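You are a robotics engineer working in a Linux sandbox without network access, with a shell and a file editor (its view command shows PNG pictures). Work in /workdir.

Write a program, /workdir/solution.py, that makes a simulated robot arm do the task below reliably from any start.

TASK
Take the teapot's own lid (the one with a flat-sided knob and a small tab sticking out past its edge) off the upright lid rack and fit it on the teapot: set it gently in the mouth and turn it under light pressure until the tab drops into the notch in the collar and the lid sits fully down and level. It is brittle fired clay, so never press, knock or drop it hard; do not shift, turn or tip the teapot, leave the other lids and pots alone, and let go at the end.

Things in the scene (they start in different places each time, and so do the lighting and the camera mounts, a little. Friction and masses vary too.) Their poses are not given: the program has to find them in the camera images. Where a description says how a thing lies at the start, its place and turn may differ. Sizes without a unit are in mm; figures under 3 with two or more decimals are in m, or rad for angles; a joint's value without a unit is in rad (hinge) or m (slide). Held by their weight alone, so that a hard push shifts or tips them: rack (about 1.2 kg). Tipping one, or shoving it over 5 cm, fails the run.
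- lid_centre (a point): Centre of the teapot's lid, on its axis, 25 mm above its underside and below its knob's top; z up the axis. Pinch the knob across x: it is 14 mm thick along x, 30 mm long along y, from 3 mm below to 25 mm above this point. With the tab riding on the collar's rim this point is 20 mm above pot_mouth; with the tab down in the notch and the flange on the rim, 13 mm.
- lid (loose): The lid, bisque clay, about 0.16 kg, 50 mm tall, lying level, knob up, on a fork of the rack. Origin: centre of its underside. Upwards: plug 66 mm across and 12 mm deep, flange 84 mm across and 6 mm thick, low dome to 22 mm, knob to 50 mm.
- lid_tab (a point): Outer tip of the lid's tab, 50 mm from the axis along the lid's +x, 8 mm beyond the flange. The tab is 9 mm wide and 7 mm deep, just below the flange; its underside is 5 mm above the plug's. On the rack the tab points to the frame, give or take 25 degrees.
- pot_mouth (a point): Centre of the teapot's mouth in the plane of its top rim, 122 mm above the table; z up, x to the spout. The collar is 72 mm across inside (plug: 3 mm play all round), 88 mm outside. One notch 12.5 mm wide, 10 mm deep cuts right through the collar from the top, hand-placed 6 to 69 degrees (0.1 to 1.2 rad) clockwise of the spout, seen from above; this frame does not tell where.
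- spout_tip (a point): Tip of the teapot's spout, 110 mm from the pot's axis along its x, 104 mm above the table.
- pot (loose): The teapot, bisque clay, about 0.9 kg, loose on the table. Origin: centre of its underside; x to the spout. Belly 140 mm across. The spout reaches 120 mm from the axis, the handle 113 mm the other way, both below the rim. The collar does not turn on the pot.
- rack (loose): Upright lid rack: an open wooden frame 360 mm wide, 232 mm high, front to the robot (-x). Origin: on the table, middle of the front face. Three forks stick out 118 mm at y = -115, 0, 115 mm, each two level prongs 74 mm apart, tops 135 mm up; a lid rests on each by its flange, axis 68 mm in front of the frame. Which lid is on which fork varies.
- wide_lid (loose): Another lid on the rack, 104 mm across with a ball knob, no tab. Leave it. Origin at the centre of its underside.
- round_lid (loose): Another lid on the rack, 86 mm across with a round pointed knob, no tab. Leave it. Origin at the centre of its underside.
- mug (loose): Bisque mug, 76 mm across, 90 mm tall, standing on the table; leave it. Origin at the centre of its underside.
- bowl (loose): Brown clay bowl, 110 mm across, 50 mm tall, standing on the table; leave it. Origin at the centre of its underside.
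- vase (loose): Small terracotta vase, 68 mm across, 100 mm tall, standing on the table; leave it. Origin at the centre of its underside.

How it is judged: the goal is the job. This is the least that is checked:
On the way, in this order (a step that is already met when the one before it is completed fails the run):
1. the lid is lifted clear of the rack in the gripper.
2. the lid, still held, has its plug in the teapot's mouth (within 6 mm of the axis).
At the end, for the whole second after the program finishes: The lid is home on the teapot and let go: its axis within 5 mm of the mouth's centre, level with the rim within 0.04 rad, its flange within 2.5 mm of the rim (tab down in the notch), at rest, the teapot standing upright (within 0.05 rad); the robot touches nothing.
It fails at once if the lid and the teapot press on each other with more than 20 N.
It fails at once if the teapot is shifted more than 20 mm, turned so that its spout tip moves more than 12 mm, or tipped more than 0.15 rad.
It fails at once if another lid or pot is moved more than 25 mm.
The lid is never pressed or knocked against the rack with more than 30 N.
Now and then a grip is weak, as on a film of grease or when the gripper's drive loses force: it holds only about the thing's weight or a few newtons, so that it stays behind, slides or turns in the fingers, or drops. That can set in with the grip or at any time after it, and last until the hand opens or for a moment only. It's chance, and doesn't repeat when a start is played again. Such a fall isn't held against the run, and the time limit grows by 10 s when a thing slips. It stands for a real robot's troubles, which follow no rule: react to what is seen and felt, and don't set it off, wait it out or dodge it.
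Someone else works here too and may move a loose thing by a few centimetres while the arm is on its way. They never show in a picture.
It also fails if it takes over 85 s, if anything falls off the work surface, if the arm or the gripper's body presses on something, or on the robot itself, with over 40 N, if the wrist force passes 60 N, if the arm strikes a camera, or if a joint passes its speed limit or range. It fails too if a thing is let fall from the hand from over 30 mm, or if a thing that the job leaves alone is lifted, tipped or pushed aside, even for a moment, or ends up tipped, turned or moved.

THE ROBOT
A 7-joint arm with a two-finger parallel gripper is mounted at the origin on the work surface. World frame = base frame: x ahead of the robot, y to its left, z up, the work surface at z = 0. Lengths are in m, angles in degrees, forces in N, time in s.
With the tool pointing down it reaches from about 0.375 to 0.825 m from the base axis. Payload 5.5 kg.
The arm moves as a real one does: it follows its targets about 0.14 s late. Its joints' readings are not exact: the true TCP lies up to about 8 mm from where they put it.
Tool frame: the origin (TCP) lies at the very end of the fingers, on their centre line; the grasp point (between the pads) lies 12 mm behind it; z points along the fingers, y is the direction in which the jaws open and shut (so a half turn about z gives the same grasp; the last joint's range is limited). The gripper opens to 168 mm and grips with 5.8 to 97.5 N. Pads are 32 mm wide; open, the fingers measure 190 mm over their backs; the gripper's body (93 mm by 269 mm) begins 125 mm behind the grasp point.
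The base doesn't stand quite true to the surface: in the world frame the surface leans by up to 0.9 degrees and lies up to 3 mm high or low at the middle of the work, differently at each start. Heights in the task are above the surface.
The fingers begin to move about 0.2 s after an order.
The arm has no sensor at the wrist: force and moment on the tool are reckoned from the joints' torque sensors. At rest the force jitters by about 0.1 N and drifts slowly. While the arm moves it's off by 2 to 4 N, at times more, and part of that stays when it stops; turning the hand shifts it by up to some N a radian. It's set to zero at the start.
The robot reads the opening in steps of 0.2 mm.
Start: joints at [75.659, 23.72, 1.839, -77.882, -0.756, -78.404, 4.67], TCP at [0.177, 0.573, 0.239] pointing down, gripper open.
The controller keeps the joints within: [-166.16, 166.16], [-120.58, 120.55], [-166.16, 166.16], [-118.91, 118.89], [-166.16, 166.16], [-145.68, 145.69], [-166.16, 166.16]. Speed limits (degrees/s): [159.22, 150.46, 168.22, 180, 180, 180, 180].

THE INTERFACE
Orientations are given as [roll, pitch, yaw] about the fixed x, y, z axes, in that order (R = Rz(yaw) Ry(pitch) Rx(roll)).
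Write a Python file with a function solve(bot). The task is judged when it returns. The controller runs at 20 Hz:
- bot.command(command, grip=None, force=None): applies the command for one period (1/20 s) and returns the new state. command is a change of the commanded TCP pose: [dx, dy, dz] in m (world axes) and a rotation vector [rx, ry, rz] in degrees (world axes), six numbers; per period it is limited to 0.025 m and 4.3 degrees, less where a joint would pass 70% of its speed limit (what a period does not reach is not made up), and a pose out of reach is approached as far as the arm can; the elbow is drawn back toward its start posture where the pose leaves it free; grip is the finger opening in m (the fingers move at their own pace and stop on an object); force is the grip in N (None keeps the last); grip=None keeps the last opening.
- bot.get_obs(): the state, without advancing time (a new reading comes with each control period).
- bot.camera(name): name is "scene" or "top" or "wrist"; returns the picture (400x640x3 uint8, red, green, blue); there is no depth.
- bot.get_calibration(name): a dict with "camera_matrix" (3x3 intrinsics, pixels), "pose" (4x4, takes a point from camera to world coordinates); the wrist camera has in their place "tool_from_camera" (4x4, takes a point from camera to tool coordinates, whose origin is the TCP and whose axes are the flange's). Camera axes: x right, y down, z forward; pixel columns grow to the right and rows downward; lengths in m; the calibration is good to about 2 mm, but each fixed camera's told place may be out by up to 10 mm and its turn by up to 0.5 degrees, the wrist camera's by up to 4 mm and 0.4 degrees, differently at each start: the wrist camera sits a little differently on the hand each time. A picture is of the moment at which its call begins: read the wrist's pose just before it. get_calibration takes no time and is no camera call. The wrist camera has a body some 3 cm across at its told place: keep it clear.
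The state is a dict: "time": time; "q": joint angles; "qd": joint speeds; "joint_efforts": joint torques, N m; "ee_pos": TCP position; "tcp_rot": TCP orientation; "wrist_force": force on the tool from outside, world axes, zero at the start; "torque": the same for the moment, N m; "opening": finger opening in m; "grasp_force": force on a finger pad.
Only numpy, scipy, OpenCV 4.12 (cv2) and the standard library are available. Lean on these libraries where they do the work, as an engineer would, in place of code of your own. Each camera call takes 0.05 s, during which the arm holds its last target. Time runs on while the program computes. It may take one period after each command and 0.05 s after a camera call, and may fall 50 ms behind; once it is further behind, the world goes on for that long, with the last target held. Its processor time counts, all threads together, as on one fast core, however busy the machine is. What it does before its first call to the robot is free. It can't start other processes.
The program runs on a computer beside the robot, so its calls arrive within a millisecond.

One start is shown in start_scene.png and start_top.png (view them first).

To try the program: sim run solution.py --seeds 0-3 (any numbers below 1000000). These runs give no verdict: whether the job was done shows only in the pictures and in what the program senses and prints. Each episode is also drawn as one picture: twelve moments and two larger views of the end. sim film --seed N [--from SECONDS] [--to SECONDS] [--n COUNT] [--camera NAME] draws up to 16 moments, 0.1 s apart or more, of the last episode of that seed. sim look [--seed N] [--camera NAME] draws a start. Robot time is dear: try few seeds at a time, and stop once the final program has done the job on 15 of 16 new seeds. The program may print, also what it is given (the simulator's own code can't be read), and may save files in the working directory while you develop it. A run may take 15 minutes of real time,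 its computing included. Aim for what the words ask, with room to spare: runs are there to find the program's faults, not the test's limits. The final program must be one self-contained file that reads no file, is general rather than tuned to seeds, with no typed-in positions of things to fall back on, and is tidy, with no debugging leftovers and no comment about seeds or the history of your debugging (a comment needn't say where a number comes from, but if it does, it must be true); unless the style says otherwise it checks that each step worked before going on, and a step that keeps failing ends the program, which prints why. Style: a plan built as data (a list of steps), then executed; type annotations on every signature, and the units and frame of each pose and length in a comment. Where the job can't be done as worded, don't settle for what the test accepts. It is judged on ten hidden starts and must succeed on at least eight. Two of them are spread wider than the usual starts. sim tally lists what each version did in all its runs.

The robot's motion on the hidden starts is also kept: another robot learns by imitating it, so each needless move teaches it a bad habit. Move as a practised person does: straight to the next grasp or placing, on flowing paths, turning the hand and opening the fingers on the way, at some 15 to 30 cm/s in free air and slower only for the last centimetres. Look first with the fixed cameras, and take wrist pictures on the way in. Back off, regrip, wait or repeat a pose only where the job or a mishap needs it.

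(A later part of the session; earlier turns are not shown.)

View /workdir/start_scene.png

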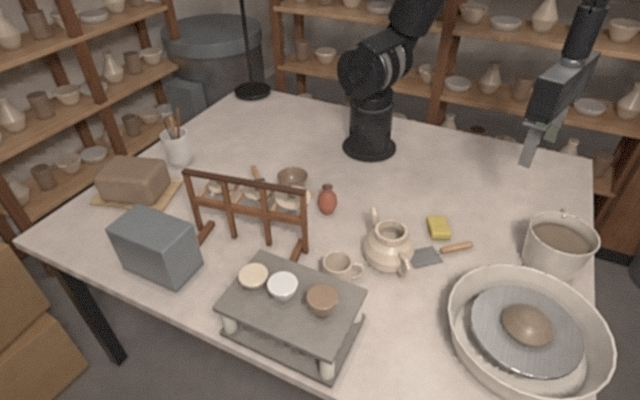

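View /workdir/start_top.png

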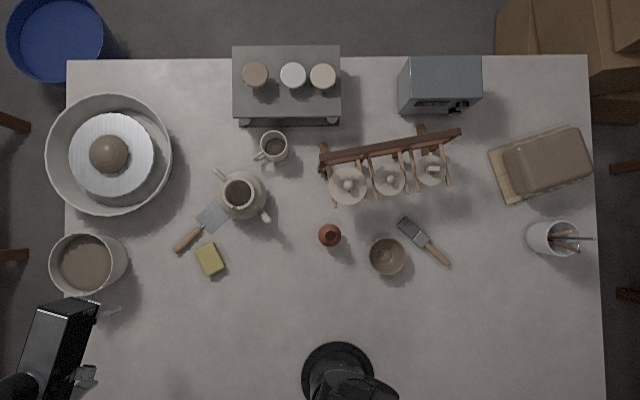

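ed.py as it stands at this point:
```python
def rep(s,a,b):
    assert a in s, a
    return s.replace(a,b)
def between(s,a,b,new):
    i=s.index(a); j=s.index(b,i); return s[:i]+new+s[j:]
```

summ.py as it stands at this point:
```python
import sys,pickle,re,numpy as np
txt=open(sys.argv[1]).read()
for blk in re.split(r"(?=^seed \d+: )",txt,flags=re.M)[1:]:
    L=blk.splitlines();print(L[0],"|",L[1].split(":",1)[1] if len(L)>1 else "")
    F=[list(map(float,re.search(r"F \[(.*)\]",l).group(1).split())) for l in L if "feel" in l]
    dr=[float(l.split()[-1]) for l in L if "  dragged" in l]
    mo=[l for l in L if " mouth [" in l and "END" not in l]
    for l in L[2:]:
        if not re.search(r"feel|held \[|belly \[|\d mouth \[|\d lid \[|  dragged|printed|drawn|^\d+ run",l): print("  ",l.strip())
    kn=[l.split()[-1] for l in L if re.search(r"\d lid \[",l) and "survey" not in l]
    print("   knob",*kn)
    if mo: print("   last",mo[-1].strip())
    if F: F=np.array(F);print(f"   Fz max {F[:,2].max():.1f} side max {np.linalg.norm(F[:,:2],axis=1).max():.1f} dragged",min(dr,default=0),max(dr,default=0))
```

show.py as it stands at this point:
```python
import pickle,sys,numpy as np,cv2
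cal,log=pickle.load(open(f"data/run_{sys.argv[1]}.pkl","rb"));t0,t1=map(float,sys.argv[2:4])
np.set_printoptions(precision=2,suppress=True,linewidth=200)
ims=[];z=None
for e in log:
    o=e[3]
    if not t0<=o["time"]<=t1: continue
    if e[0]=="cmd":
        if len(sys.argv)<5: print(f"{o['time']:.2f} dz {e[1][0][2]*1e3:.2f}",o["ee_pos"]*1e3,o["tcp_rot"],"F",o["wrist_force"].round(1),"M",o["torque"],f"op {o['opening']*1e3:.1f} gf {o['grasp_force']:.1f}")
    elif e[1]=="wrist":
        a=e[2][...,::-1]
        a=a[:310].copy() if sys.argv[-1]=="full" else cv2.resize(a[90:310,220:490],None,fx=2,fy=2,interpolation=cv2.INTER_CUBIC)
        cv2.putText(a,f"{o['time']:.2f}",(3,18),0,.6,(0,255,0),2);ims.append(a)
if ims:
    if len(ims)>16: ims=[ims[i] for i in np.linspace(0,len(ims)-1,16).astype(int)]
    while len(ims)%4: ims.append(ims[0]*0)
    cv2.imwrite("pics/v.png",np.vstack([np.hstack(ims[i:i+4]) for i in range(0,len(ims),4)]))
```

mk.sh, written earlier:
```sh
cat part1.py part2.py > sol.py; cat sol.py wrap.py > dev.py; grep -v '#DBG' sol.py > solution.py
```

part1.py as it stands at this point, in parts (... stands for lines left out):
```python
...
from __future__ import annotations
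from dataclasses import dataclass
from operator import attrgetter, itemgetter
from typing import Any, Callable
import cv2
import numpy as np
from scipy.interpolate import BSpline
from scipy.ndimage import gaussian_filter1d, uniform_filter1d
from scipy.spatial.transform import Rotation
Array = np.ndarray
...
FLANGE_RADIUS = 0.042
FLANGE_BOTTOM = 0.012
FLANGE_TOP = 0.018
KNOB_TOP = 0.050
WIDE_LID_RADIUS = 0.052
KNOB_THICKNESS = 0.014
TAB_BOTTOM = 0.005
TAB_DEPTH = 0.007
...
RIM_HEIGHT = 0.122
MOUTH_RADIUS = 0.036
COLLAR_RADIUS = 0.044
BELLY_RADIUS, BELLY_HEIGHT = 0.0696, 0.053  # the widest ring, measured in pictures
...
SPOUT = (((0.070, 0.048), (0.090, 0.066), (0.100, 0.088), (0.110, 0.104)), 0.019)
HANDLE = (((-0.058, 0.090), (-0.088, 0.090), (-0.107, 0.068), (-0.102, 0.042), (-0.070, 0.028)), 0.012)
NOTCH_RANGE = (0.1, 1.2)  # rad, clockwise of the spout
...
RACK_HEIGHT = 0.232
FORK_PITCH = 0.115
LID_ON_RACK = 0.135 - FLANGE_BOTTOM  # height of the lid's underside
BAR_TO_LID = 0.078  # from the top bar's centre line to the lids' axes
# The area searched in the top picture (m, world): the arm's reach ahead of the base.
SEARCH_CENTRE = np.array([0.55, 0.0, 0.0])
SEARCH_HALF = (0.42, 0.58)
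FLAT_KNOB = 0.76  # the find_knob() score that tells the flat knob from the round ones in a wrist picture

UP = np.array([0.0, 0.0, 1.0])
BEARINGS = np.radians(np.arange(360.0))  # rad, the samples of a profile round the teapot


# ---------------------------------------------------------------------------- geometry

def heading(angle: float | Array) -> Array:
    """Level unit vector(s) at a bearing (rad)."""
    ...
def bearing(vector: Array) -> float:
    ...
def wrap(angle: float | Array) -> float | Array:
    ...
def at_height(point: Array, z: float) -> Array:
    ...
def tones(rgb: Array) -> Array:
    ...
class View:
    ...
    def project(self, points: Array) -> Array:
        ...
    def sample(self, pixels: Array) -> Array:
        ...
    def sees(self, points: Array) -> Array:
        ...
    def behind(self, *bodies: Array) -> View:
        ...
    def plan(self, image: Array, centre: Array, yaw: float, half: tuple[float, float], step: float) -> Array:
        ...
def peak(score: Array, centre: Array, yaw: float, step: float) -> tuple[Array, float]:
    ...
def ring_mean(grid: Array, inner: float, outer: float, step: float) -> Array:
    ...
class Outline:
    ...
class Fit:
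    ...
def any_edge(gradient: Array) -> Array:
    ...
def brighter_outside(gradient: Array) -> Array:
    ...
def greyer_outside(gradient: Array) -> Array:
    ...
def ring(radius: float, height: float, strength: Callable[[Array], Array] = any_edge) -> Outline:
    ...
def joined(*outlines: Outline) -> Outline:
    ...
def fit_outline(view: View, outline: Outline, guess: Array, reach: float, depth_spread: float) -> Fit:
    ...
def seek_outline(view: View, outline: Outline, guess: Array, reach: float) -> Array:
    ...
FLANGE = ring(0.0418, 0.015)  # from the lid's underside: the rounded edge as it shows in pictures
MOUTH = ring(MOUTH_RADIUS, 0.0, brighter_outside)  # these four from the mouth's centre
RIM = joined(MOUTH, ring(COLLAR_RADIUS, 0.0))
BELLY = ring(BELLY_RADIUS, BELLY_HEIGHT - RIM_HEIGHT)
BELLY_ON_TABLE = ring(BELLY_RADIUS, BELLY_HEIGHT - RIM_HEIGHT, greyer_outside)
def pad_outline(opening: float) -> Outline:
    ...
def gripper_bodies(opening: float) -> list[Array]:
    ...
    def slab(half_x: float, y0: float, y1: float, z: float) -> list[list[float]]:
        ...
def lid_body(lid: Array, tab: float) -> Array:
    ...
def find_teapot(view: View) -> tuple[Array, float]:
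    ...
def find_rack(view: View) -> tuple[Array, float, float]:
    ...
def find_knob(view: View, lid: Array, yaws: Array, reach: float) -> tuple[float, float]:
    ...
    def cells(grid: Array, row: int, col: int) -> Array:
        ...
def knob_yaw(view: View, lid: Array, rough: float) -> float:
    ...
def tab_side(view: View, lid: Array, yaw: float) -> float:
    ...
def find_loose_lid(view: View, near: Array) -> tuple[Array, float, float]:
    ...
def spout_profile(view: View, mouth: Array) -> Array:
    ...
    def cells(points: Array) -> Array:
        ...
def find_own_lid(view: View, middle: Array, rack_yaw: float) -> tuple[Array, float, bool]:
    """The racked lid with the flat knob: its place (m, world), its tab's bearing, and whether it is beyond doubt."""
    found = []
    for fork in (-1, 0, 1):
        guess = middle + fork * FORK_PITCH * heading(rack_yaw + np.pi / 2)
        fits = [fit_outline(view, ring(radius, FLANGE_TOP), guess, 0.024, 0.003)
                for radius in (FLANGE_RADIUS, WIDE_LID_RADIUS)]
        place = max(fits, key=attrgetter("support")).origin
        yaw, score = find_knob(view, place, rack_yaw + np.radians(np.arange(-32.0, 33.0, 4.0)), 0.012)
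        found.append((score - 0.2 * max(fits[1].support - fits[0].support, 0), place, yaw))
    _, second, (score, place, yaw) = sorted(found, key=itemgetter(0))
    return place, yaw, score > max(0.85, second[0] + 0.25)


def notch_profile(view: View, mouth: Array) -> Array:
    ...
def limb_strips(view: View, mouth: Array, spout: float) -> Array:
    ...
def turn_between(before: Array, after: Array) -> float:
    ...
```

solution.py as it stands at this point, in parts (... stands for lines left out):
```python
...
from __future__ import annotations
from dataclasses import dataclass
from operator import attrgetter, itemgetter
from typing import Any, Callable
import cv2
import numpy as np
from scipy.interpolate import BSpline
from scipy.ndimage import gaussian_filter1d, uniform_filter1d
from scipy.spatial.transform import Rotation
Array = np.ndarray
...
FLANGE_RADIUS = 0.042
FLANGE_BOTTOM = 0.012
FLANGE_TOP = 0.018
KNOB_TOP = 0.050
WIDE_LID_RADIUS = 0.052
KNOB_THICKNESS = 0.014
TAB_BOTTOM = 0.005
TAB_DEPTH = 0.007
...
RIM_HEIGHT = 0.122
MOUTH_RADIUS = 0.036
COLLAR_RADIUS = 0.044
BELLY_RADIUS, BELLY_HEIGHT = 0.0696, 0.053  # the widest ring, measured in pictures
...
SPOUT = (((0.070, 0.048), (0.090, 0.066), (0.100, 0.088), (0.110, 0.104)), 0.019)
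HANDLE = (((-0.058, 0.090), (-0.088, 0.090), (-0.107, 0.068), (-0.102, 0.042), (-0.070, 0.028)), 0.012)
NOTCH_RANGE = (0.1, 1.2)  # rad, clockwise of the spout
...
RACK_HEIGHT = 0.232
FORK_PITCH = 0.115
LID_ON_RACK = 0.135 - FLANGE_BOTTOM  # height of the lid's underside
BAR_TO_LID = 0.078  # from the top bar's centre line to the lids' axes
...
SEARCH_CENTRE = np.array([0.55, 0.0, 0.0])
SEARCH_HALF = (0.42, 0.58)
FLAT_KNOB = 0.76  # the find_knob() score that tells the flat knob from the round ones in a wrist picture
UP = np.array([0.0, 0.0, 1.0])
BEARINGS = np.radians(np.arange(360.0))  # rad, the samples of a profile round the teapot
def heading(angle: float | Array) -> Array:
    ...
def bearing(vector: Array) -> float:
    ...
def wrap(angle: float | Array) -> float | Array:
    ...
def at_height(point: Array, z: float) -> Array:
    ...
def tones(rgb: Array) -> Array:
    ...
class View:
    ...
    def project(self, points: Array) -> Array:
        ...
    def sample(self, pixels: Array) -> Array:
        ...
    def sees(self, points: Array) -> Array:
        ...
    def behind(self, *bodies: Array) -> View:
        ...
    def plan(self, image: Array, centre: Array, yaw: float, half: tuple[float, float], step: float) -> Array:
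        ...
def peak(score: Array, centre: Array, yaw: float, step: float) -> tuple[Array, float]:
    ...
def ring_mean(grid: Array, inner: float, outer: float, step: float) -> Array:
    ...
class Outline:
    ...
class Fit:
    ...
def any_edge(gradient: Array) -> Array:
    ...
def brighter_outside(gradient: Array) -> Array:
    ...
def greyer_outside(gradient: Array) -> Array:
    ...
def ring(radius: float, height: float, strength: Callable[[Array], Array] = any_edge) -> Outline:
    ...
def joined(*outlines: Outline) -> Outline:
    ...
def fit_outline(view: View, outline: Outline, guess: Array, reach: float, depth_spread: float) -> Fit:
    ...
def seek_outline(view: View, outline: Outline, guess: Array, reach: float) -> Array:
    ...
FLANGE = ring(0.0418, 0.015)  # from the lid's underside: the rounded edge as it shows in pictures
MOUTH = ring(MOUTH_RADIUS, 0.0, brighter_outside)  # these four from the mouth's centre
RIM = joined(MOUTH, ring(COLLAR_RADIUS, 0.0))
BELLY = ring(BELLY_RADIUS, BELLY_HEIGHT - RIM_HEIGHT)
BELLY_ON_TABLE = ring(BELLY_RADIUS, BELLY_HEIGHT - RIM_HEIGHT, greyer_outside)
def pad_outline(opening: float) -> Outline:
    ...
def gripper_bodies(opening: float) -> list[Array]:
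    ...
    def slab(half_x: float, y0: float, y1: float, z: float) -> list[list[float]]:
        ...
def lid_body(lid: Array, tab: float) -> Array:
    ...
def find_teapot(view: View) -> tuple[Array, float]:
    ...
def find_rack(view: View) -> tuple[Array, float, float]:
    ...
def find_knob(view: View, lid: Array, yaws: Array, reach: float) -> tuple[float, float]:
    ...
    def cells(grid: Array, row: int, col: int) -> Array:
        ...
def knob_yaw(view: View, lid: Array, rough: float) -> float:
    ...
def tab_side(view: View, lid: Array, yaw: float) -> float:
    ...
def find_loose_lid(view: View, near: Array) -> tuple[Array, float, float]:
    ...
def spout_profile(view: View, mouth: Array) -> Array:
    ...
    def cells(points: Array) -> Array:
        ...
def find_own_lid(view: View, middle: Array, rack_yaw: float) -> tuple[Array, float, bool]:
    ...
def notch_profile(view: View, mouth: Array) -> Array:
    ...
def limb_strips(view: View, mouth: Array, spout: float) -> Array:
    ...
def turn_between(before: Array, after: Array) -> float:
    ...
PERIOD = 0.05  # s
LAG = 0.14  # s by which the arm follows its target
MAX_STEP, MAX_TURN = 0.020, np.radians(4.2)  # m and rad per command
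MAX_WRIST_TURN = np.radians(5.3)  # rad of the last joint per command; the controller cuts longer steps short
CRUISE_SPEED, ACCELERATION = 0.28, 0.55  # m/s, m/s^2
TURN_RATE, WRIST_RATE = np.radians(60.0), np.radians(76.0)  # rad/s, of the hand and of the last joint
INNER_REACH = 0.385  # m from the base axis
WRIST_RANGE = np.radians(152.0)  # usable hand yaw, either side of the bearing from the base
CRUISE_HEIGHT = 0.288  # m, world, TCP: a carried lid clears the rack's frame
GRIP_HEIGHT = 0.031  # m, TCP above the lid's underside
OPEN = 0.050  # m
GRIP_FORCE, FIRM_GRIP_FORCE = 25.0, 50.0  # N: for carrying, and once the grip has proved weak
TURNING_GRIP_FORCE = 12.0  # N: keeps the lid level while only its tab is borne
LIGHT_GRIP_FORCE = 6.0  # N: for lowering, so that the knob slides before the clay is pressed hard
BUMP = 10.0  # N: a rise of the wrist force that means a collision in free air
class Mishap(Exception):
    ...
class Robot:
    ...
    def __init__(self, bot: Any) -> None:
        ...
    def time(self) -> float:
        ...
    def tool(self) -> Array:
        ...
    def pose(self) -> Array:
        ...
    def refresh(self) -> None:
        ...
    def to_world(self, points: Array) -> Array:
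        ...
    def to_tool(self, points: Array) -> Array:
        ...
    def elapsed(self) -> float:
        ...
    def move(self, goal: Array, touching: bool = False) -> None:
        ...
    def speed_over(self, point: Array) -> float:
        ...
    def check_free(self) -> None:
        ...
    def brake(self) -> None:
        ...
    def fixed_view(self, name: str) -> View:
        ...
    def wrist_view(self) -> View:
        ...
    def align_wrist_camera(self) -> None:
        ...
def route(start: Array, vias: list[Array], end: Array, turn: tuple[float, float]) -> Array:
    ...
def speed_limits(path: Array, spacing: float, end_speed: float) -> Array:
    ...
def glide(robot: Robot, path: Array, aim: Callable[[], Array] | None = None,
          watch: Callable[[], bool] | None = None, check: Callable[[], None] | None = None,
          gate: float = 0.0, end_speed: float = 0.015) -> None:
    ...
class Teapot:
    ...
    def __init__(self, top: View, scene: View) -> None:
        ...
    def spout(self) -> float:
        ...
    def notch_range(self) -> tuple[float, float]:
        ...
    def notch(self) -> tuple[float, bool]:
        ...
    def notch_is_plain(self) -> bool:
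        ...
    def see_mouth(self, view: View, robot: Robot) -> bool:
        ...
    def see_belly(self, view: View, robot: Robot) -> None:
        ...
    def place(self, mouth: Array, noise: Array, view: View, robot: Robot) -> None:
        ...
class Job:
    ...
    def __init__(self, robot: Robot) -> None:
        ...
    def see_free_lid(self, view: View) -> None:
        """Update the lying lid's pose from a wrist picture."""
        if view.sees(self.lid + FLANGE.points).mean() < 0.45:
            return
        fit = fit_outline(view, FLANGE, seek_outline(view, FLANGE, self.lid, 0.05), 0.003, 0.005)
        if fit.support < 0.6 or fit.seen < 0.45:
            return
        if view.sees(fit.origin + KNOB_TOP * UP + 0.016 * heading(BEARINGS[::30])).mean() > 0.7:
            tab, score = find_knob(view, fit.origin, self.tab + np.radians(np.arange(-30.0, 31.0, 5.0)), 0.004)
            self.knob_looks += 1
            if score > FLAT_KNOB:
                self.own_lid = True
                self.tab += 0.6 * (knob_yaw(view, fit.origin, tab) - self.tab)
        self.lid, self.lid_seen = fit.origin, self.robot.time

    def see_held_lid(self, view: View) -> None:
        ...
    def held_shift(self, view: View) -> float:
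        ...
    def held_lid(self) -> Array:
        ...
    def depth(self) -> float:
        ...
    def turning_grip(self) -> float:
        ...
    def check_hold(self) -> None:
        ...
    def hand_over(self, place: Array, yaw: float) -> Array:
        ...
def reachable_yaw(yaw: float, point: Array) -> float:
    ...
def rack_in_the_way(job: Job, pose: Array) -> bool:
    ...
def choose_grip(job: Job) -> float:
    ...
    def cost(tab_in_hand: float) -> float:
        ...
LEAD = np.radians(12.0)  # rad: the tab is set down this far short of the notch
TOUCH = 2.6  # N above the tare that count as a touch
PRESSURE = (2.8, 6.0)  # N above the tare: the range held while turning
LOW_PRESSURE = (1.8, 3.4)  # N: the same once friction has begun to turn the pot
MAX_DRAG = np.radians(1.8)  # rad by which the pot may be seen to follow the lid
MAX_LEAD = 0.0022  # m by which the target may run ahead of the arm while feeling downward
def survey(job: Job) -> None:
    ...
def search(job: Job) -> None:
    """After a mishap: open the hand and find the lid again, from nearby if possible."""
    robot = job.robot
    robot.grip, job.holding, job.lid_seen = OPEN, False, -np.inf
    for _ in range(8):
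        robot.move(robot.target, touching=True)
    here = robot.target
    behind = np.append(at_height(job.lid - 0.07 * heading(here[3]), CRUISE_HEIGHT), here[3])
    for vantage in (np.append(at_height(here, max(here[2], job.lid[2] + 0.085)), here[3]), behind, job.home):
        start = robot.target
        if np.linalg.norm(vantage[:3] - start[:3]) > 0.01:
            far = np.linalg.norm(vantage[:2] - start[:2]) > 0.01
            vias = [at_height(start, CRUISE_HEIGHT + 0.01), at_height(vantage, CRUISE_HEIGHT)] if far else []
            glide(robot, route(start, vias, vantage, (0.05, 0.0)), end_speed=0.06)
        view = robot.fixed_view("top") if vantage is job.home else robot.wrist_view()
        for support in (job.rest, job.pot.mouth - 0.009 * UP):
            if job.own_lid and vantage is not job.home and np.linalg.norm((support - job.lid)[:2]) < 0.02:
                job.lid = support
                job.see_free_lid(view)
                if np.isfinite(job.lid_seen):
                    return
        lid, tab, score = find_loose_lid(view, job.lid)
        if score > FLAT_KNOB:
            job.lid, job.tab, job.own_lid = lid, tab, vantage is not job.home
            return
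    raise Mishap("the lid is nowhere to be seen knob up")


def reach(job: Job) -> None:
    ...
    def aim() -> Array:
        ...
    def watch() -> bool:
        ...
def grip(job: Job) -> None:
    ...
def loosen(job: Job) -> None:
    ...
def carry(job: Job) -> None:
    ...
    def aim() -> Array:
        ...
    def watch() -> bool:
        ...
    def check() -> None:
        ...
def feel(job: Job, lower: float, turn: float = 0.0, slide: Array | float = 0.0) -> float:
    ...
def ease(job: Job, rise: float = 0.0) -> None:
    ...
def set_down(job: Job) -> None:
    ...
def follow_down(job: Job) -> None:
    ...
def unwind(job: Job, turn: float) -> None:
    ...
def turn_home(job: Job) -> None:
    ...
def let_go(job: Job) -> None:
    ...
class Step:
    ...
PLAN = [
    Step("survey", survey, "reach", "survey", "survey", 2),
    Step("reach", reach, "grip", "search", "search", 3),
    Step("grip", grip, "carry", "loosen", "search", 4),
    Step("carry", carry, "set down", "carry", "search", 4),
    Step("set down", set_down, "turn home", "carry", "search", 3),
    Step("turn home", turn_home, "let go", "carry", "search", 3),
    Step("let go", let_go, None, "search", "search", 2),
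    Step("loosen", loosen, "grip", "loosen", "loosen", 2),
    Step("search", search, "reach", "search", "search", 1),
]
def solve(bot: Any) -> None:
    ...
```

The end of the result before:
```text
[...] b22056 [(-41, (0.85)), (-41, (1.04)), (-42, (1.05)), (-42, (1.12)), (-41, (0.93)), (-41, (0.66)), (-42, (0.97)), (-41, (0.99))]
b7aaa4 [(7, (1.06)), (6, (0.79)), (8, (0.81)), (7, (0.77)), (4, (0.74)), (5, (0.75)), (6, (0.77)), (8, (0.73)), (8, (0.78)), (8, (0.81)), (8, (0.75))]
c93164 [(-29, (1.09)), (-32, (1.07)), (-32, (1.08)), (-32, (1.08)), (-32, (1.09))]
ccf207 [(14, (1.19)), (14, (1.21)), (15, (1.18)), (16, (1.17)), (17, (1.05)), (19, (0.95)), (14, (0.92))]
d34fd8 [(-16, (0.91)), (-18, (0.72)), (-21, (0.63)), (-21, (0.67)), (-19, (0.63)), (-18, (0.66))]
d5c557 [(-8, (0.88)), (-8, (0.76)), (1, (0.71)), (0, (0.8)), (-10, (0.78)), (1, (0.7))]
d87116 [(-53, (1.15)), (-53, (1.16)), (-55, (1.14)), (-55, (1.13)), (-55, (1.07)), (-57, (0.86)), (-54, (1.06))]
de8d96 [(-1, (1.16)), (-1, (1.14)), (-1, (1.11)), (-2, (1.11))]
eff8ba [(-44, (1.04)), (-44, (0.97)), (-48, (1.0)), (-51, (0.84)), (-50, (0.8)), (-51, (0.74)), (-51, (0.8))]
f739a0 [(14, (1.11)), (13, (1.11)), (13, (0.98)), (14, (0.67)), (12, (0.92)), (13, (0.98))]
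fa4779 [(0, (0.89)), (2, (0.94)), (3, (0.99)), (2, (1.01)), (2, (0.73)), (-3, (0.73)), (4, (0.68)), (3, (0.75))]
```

```bash
cd /workdir && cat > e10.py <<'E'
from ed import *
a=open("part1.py").read(); s=open("part2.py").read()
a=between(a,"FLAT_KNOB = 0.76","\nUP = np.array","# Scores of find_knob(): a flat knob is likely, and certain.\nFLAT_KNOB, PLAINLY_FLAT_KNOB = 0.76, 0.85\n")
a=rep(a,"max(0.85, second","max(PLAINLY_FLAT_KNOB, second")
s=rep(s,'''            if score > FLAT_KNOB:
                self.own_lid = True
''','''            self.own_lid = self.own_lid or score > FLAT_KNOB
            if score > PLAINLY_FLAT_KNOB:
''')
s=rep(s,"lid, tab, vantage is not job.home","lid, tab, score > PLAINLY_FLAT_KNOB")
open("part1.py","w").write(a); open("part2.py","w").write(s)
E
python3 e10.py; sh mk.sh; cat > faults.txt <<'E'
_fo=find_own_lid
def find_own_lid(view,middle,ry):
    p,y,ok=_fo(view,middle,ry)
    if abs(p[1]+0.2213)<0.003:
        d=heading(ry+np.pi/2);print("FAULT wrong lid");return p+FORK_PITCH*d*(1 if (p-middle)@d<0.05 else -1),y,False
    return p,y,ok
E
cat dev.py faults.txt > devf.py; sim run devf.py --seeds 24,25,75,76 > out.txt; python3 summ.py out.txt
```

```text
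seed 24: ran (31.01 s, 1.91 s of it while the program computed) |  {'wrist_N': 3.86, 'joint_speed': 0.29}
   LOG 5aadbe
   FAULT wrong lid
   survey [0.4179 0.3236 0.1211] spout 208 notch 163.8193144409335 True lid [ 0.4774 -0.1069  0.1224] -6.000000000000001 mount [ 0.0673 -0.0217 -0.2388]
   6.3 s, reach: the wrist camera does not confirm the target
   7.05 search [ 0.5018 -0.2356  0.1239] tab -8 score 0.68
   8.86 search [ 0.3779 -0.1006  0.1187] tab 156 score 0.51
   13.37 search [ 0.49   -0.2256  0.1073] tab -7 score 1.08
   TOUCH depth 4.8
   DOWN sunk 5.6
   28.8 s: the lid has sunk 5.6 mm since it touched the rim.
   PUSHED -0.24
   END rose -3.0 sup 0.97 lid-mouth [  1.7   2.1 -13.4] tab-notch 4.4
   The lid is home after 29.7 s.
   knob 1.02 0.76 0.75 0.77 0.73 0.80
   last 22.51 mouth [0.4291 0.3201 0.1272] sup 0.94 seen 0.74 notch 164 0.343 w 0.98 -> 164.0 True spout 208
   Fz max 6.0 side max 2.7 dragged 0.0 0.5
seed 25: ran (16.03 s, 0.08 s of it while the program computed) |  {'wrist_N': 7.51, 'joint_speed': 0.4}
   LOG 22cbb2
   survey [0.5001 0.2846 0.1212] spout 4 notch 306.8348528670013 True lid [ 0.5785 -0.1594  0.1238] 17.0 mount [ 0.0715 -0.0221 -0.2367]
   TOUCH depth 5.5
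   DOWN sunk 6.4
   13.8 s: the lid has sunk 6.4 mm since it touched the rim.
   PUSHED 0.06
   END rose -1.4 sup 0.98 lid-mouth [  0.4  -0.4 -13.3] tab-notch 1.0
   The lid is home after 14.7 s.
   knob 0.88 0.83 0.84 0.86 0.90 0.84
   last 7.63 mouth [0.512  0.2958 0.1228] sup 0.79 seen 0.59 notch 50 0.021 w 0.94 -> 305.7 True spout 4
   Fz max 9.8 side max 3.7 dragged -0.0 -0.0
seed 75: ran (15.68 s, 0.08 s of it while the program computed) |  {'wrist_N': 6.19, 'joint_speed': 0.41}
   LOG 1adc66
   survey [0.5257 0.2028 0.1207] spout 0 notch 353.95046660282395 True lid [ 0.4636 -0.234   0.123 ] 27.0 mount [ 0.0708 -0.0236 -0.2378]
   TOUCH depth 3.5
   DOWN sunk 6.6
   13.5 s: the lid has sunk 6.6 mm since it touched the rim.
   PUSHED -0.12
   END rose 2.6 sup 0.83 lid-mouth [ 0.3  0.5 -7.5] tab-notch -1.3
   The lid is home after 14.3 s.
   knob 1.11 1.13 1.09 0.78 0.80 0.90 0.87
   last 7.53 mouth [0.535  0.2125 0.1232] sup 0.90 seen 1.00 notch 353 0.064 w 0.96 -> 353.1 True spout 0
   Fz max 9.1 side max 2.6 dragged -0.0 -0.0
seed 76: ran (20.23 s, 0.08 s of it while the program computed) |  {'wrist_N': 6.62, 'joint_speed': 0.35}
   LOG 920a23
   survey [0.559  0.2777 0.1214] spout 352 notch 306.40549521211375 True lid [ 0.4645 -0.3454  0.1234] -2.999999999999998 mount [ 0.07   -0.0231 -0.2357]
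   TOUCH depth -5.8
   10.2 s, set down: the plug landed on the rim
   TOUCH depth 3.5
   DOWN sunk 6.6
   18.0 s: the lid has sunk 6.6 mm since it touched the rim.
   PUSHED 0.05
   END rose 2.2 sup 0.89 lid-mouth [-0.5  0.  -7.9] tab-notch 2.3
   The lid is home after 18.9 s.
   knob 1.01 0.93 0.76 0.68 0.68 0.74 0.66
   last 12.53 mouth [0.5612 0.2765 0.1232] sup 0.81 seen 0.71 notch 312 0.090 w 0.98 -> 306.0 True spout 352
   Fz max 8.8 side max 3.3 dragged -0.0 -0.0
```

```bash
cd /workdir && awk '/^seed 76: /,/landed/' out.txt | tail -22 | cut -c1-120; python3 show.py 920a23 9.2 10.4 | cut -c1-130; awk '/^seed 24: /,/search/' out.txt | cut -c1-120 | tail -8; python3 show.py 5aadbe 2.8 7.2 q full
```

View /workdir/pics/v.png

```text
    7.93 held [-0.6 -0.2 33.4] sup 0.90 open 0.0139 F 24.9
    8.13 held [-0.4 -0.2 32.7] sup 0.97 open 0.0139 F 24.9
    8.13    belly [ 2.2  1.3 -0.8] sup 0.88 seen 0.54 doubt [2.7 2.7 4.7]
    8.33 held [-0.4 -0.1 32.7] sup 0.98 open 0.0139 F 24.9
    8.33    belly [0.7 0.5 1.2] sup 0.84 seen 0.83 doubt [2.8 2.8 4.3]
    8.53 held [-0.4 -0.1 32.4] sup 0.98 open 0.0139 F 24.9
    8.53    belly [0.  1.2 1.4] sup 0.85 seen 0.89 doubt [2.5 2.5 3.8]
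    8.73 held [-0.3 -0.1 32.5] sup 0.95 open 0.0139 F 24.9
    8.73 mouth [0.5602 0.2767 0.1239] sup 1.00 seen 0.61 notch 49 0.028 w 0.95 -> 306.1 True spout 352
    8.93 held [-0.2 -0.1 32.5] sup 0.88 open 0.0139 F 24.9
    8.93    belly [-0.1  0.1  0.1] sup 0.92 seen 0.58 doubt [1.9 1.9 3.2]
    9.13 held [-0.2 -0.  32.2] sup 0.76 open 0.0139 F 24.9
    9.13    belly [-0.6 -1.   0.3] sup 0.94 seen 0.58 doubt [1.7 1.7 2.8]
    9.33    belly [-0.2 -0.7  0.8] sup 0.94 seen 0.60 doubt [1.5 1.5 2.4]
    9.53    belly [-0.1 -0.3  1.1] sup 0.95 seen 0.61 doubt [1.2 1.2 2. ]
    9.73    belly [-0.1 -0.2  1.1] sup 0.91 seen 0.62 doubt [1.  1.  1.6]
    9.93    belly [ 0.1 -0.1  0.8] sup 0.91 seen 0.62 doubt [0.8 0.8 1.3]
    10.03    belly [0.  0.  0.5] sup 0.90 seen 0.64 doubt [0.7 0.7 1.1]
      feel 10.13 tgt -1.16 d -6.47 off [0.1 0.4] tab 12.0 F [ 0.2 -0.6  2.3]
      feel 10.18 tgt -1.54 d -6.25 off [0.3 0.4] tab 12.0 F [ 0.2 -0.7  2.8]
    TOUCH depth -5.8
    10.2 s, set down: the plug landed on the rim
9.23 dz -8.26 [562.84 277.03 205.79] [179.92  -0.13  48.17] F [-0.3 -1.  -2.2] M [-0.13  0.05  0.  ] op 13.9 gf 24.9
9.28 dz -4.13 [563.23 276.6  200.53] [179.87  -0.13  48.13] F [0.6 0.8 1.6] M [ 0.6   0.03 -0.15] op 13.9 gf 24.9
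9.33 dz -3.57 [563.8  276.56 195.31] [179.83  -0.18  48.09] F [-0.1  0.2  0.3] M [0.28 0.09 0.08] op 13.9 gf 24.9
9.43 dz -4.61 [562.73 276.35 185.63] [179.91  -0.07  48.03] F [-0.7 -1.8 -1.1] M [-0.08  0.17  0.15] op 13.9 gf 24.9
9.48 dz -2.25 [562.38 276.43 182.11] [179.94  -0.03  48.02] F [-1.5 -0.6  1.1] M [0.32 0.34 0.21] op 13.9 gf 24.9
9.53 dz -1.89 [562.4  276.72 179.  ] [179.94  -0.05  48.02] F [ 0.1 -1.8  0.8] M [0.04 0.1  0.11] op 13.9 gf 6.0
9.63 dz -2.46 [561.91 276.75 173.98] [179.97  -0.01  48.06] F [ 0.1  1.2 -2.2] M [ 0.19 -0.05 -0.1 ] op 13.9 gf 6.0
9.68 dz -1.23 [561.83 276.75 172.3 ] [179.98  -0.01  48.07] F [-0.8  0.2  0. ] M [0.33 0.19 0.08] op 13.9 gf 6.0
9.73 dz -1.03 [561.93 276.82 170.81] [179.97  -0.04  48.08] F [-1.5 -0.6 -0.7] M [0.04 0.24 0.26] op 13.9 gf 6.0
9.83 dz -1.27 [561.74 276.65 168.25] [179.98  -0.02  48.09] F [-0.8  0.1  0.8] M [0.38 0.2  0.08] op 13.9 gf 6.0
9.88 dz -0.65 [561.69 276.59 167.35] [179.98  -0.02  48.09] F [-0.2 -0.2 -0.4] M [0.12 0.06 0.03] op 13.9 gf 6.0
9.93 dz -0.55 [561.72 276.6  166.53] [179.98  -0.03  48.09] F [ 0.7  0.1 -0.1] M [ 0.22 -0.07 -0.11] op 13.9 gf 6.0
10.03 dz -0.08 [561.59 276.5  165.14] [179.99  -0.02  48.09] F [ 0.  -0.1  0.9] M [0.36 0.1  0.01] op 13.9 gf 6.0
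10.13 dz -1.20 [561.51 276.41 164.51] [180.    -0.01  48.1 ] F [-0.3 -0.6  2.3] M [0.49 0.2  0.04] op 13.9 gf 6.0
10.18 dz -0.60 [561.64 276.47 164.29] [179.99  -0.03  48.1 ] F [-0.3 -0.7  2.7] M [0.52 0.21 0.07] op 13.9 gf 6.0
10.23 dz 1.14 [561.73 276.52 163.85] [179.99  -0.04  48.1 ] F [-1.2  0.7  1.3] M [0.54 0.32 0.2 ] op 13.9 gf 6.0
10.28 dz 1.38 [561.54 276.41 163.44] [179.99  -0.02  48.1 ] F [-2.2  0.   0.7] M [0.4  0.43 0.26] op 13.9 gf 6.0
10.33 dz 2.76 [561.52 276.39 163.41] [180.    -0.01  48.1 ] F [-1.6  0.6  1.3] M [0.51 0.35 0.19] op 13.9 gf 6.0
    1.60 mouth [0.4292 0.3198 0.1261] sup 0.95 seen 0.82 notch 164 0.521 w 0.75 -> 163.8 True spout 208
    1.80 mouth [0.4298 0.3194 0.1279] sup 0.93 seen 0.84 notch 164 0.493 w 0.90 -> 163.6 True spout 208
    2.00 mouth [0.4302 0.3186 0.1293] sup 0.97 seen 1.00 notch 164 0.545 w 0.90 -> 163.5 True spout 208
    2.20 mouth [0.4306 0.3176 0.1298] sup 0.97 seen 1.00 notch 165 0.496 w 0.76 -> 163.7 True spout 208
    2.40 mouth [0.4309 0.3165 0.1303] sup 0.96 seen 1.00 notch 165 0.429 w 0.55 -> 163.9 True spout 208
    2.60 mouth [0.4309 0.3157 0.1296] sup 0.89 seen 0.59 notch 332 0.025 w 0.35 -> 163.9 True spout 208
    6.3 s, reach: the wrist camera does not confirm the target
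    7.05 search [ 0.5018 -0.2356  0.1239] tab -8 score 0.68
```

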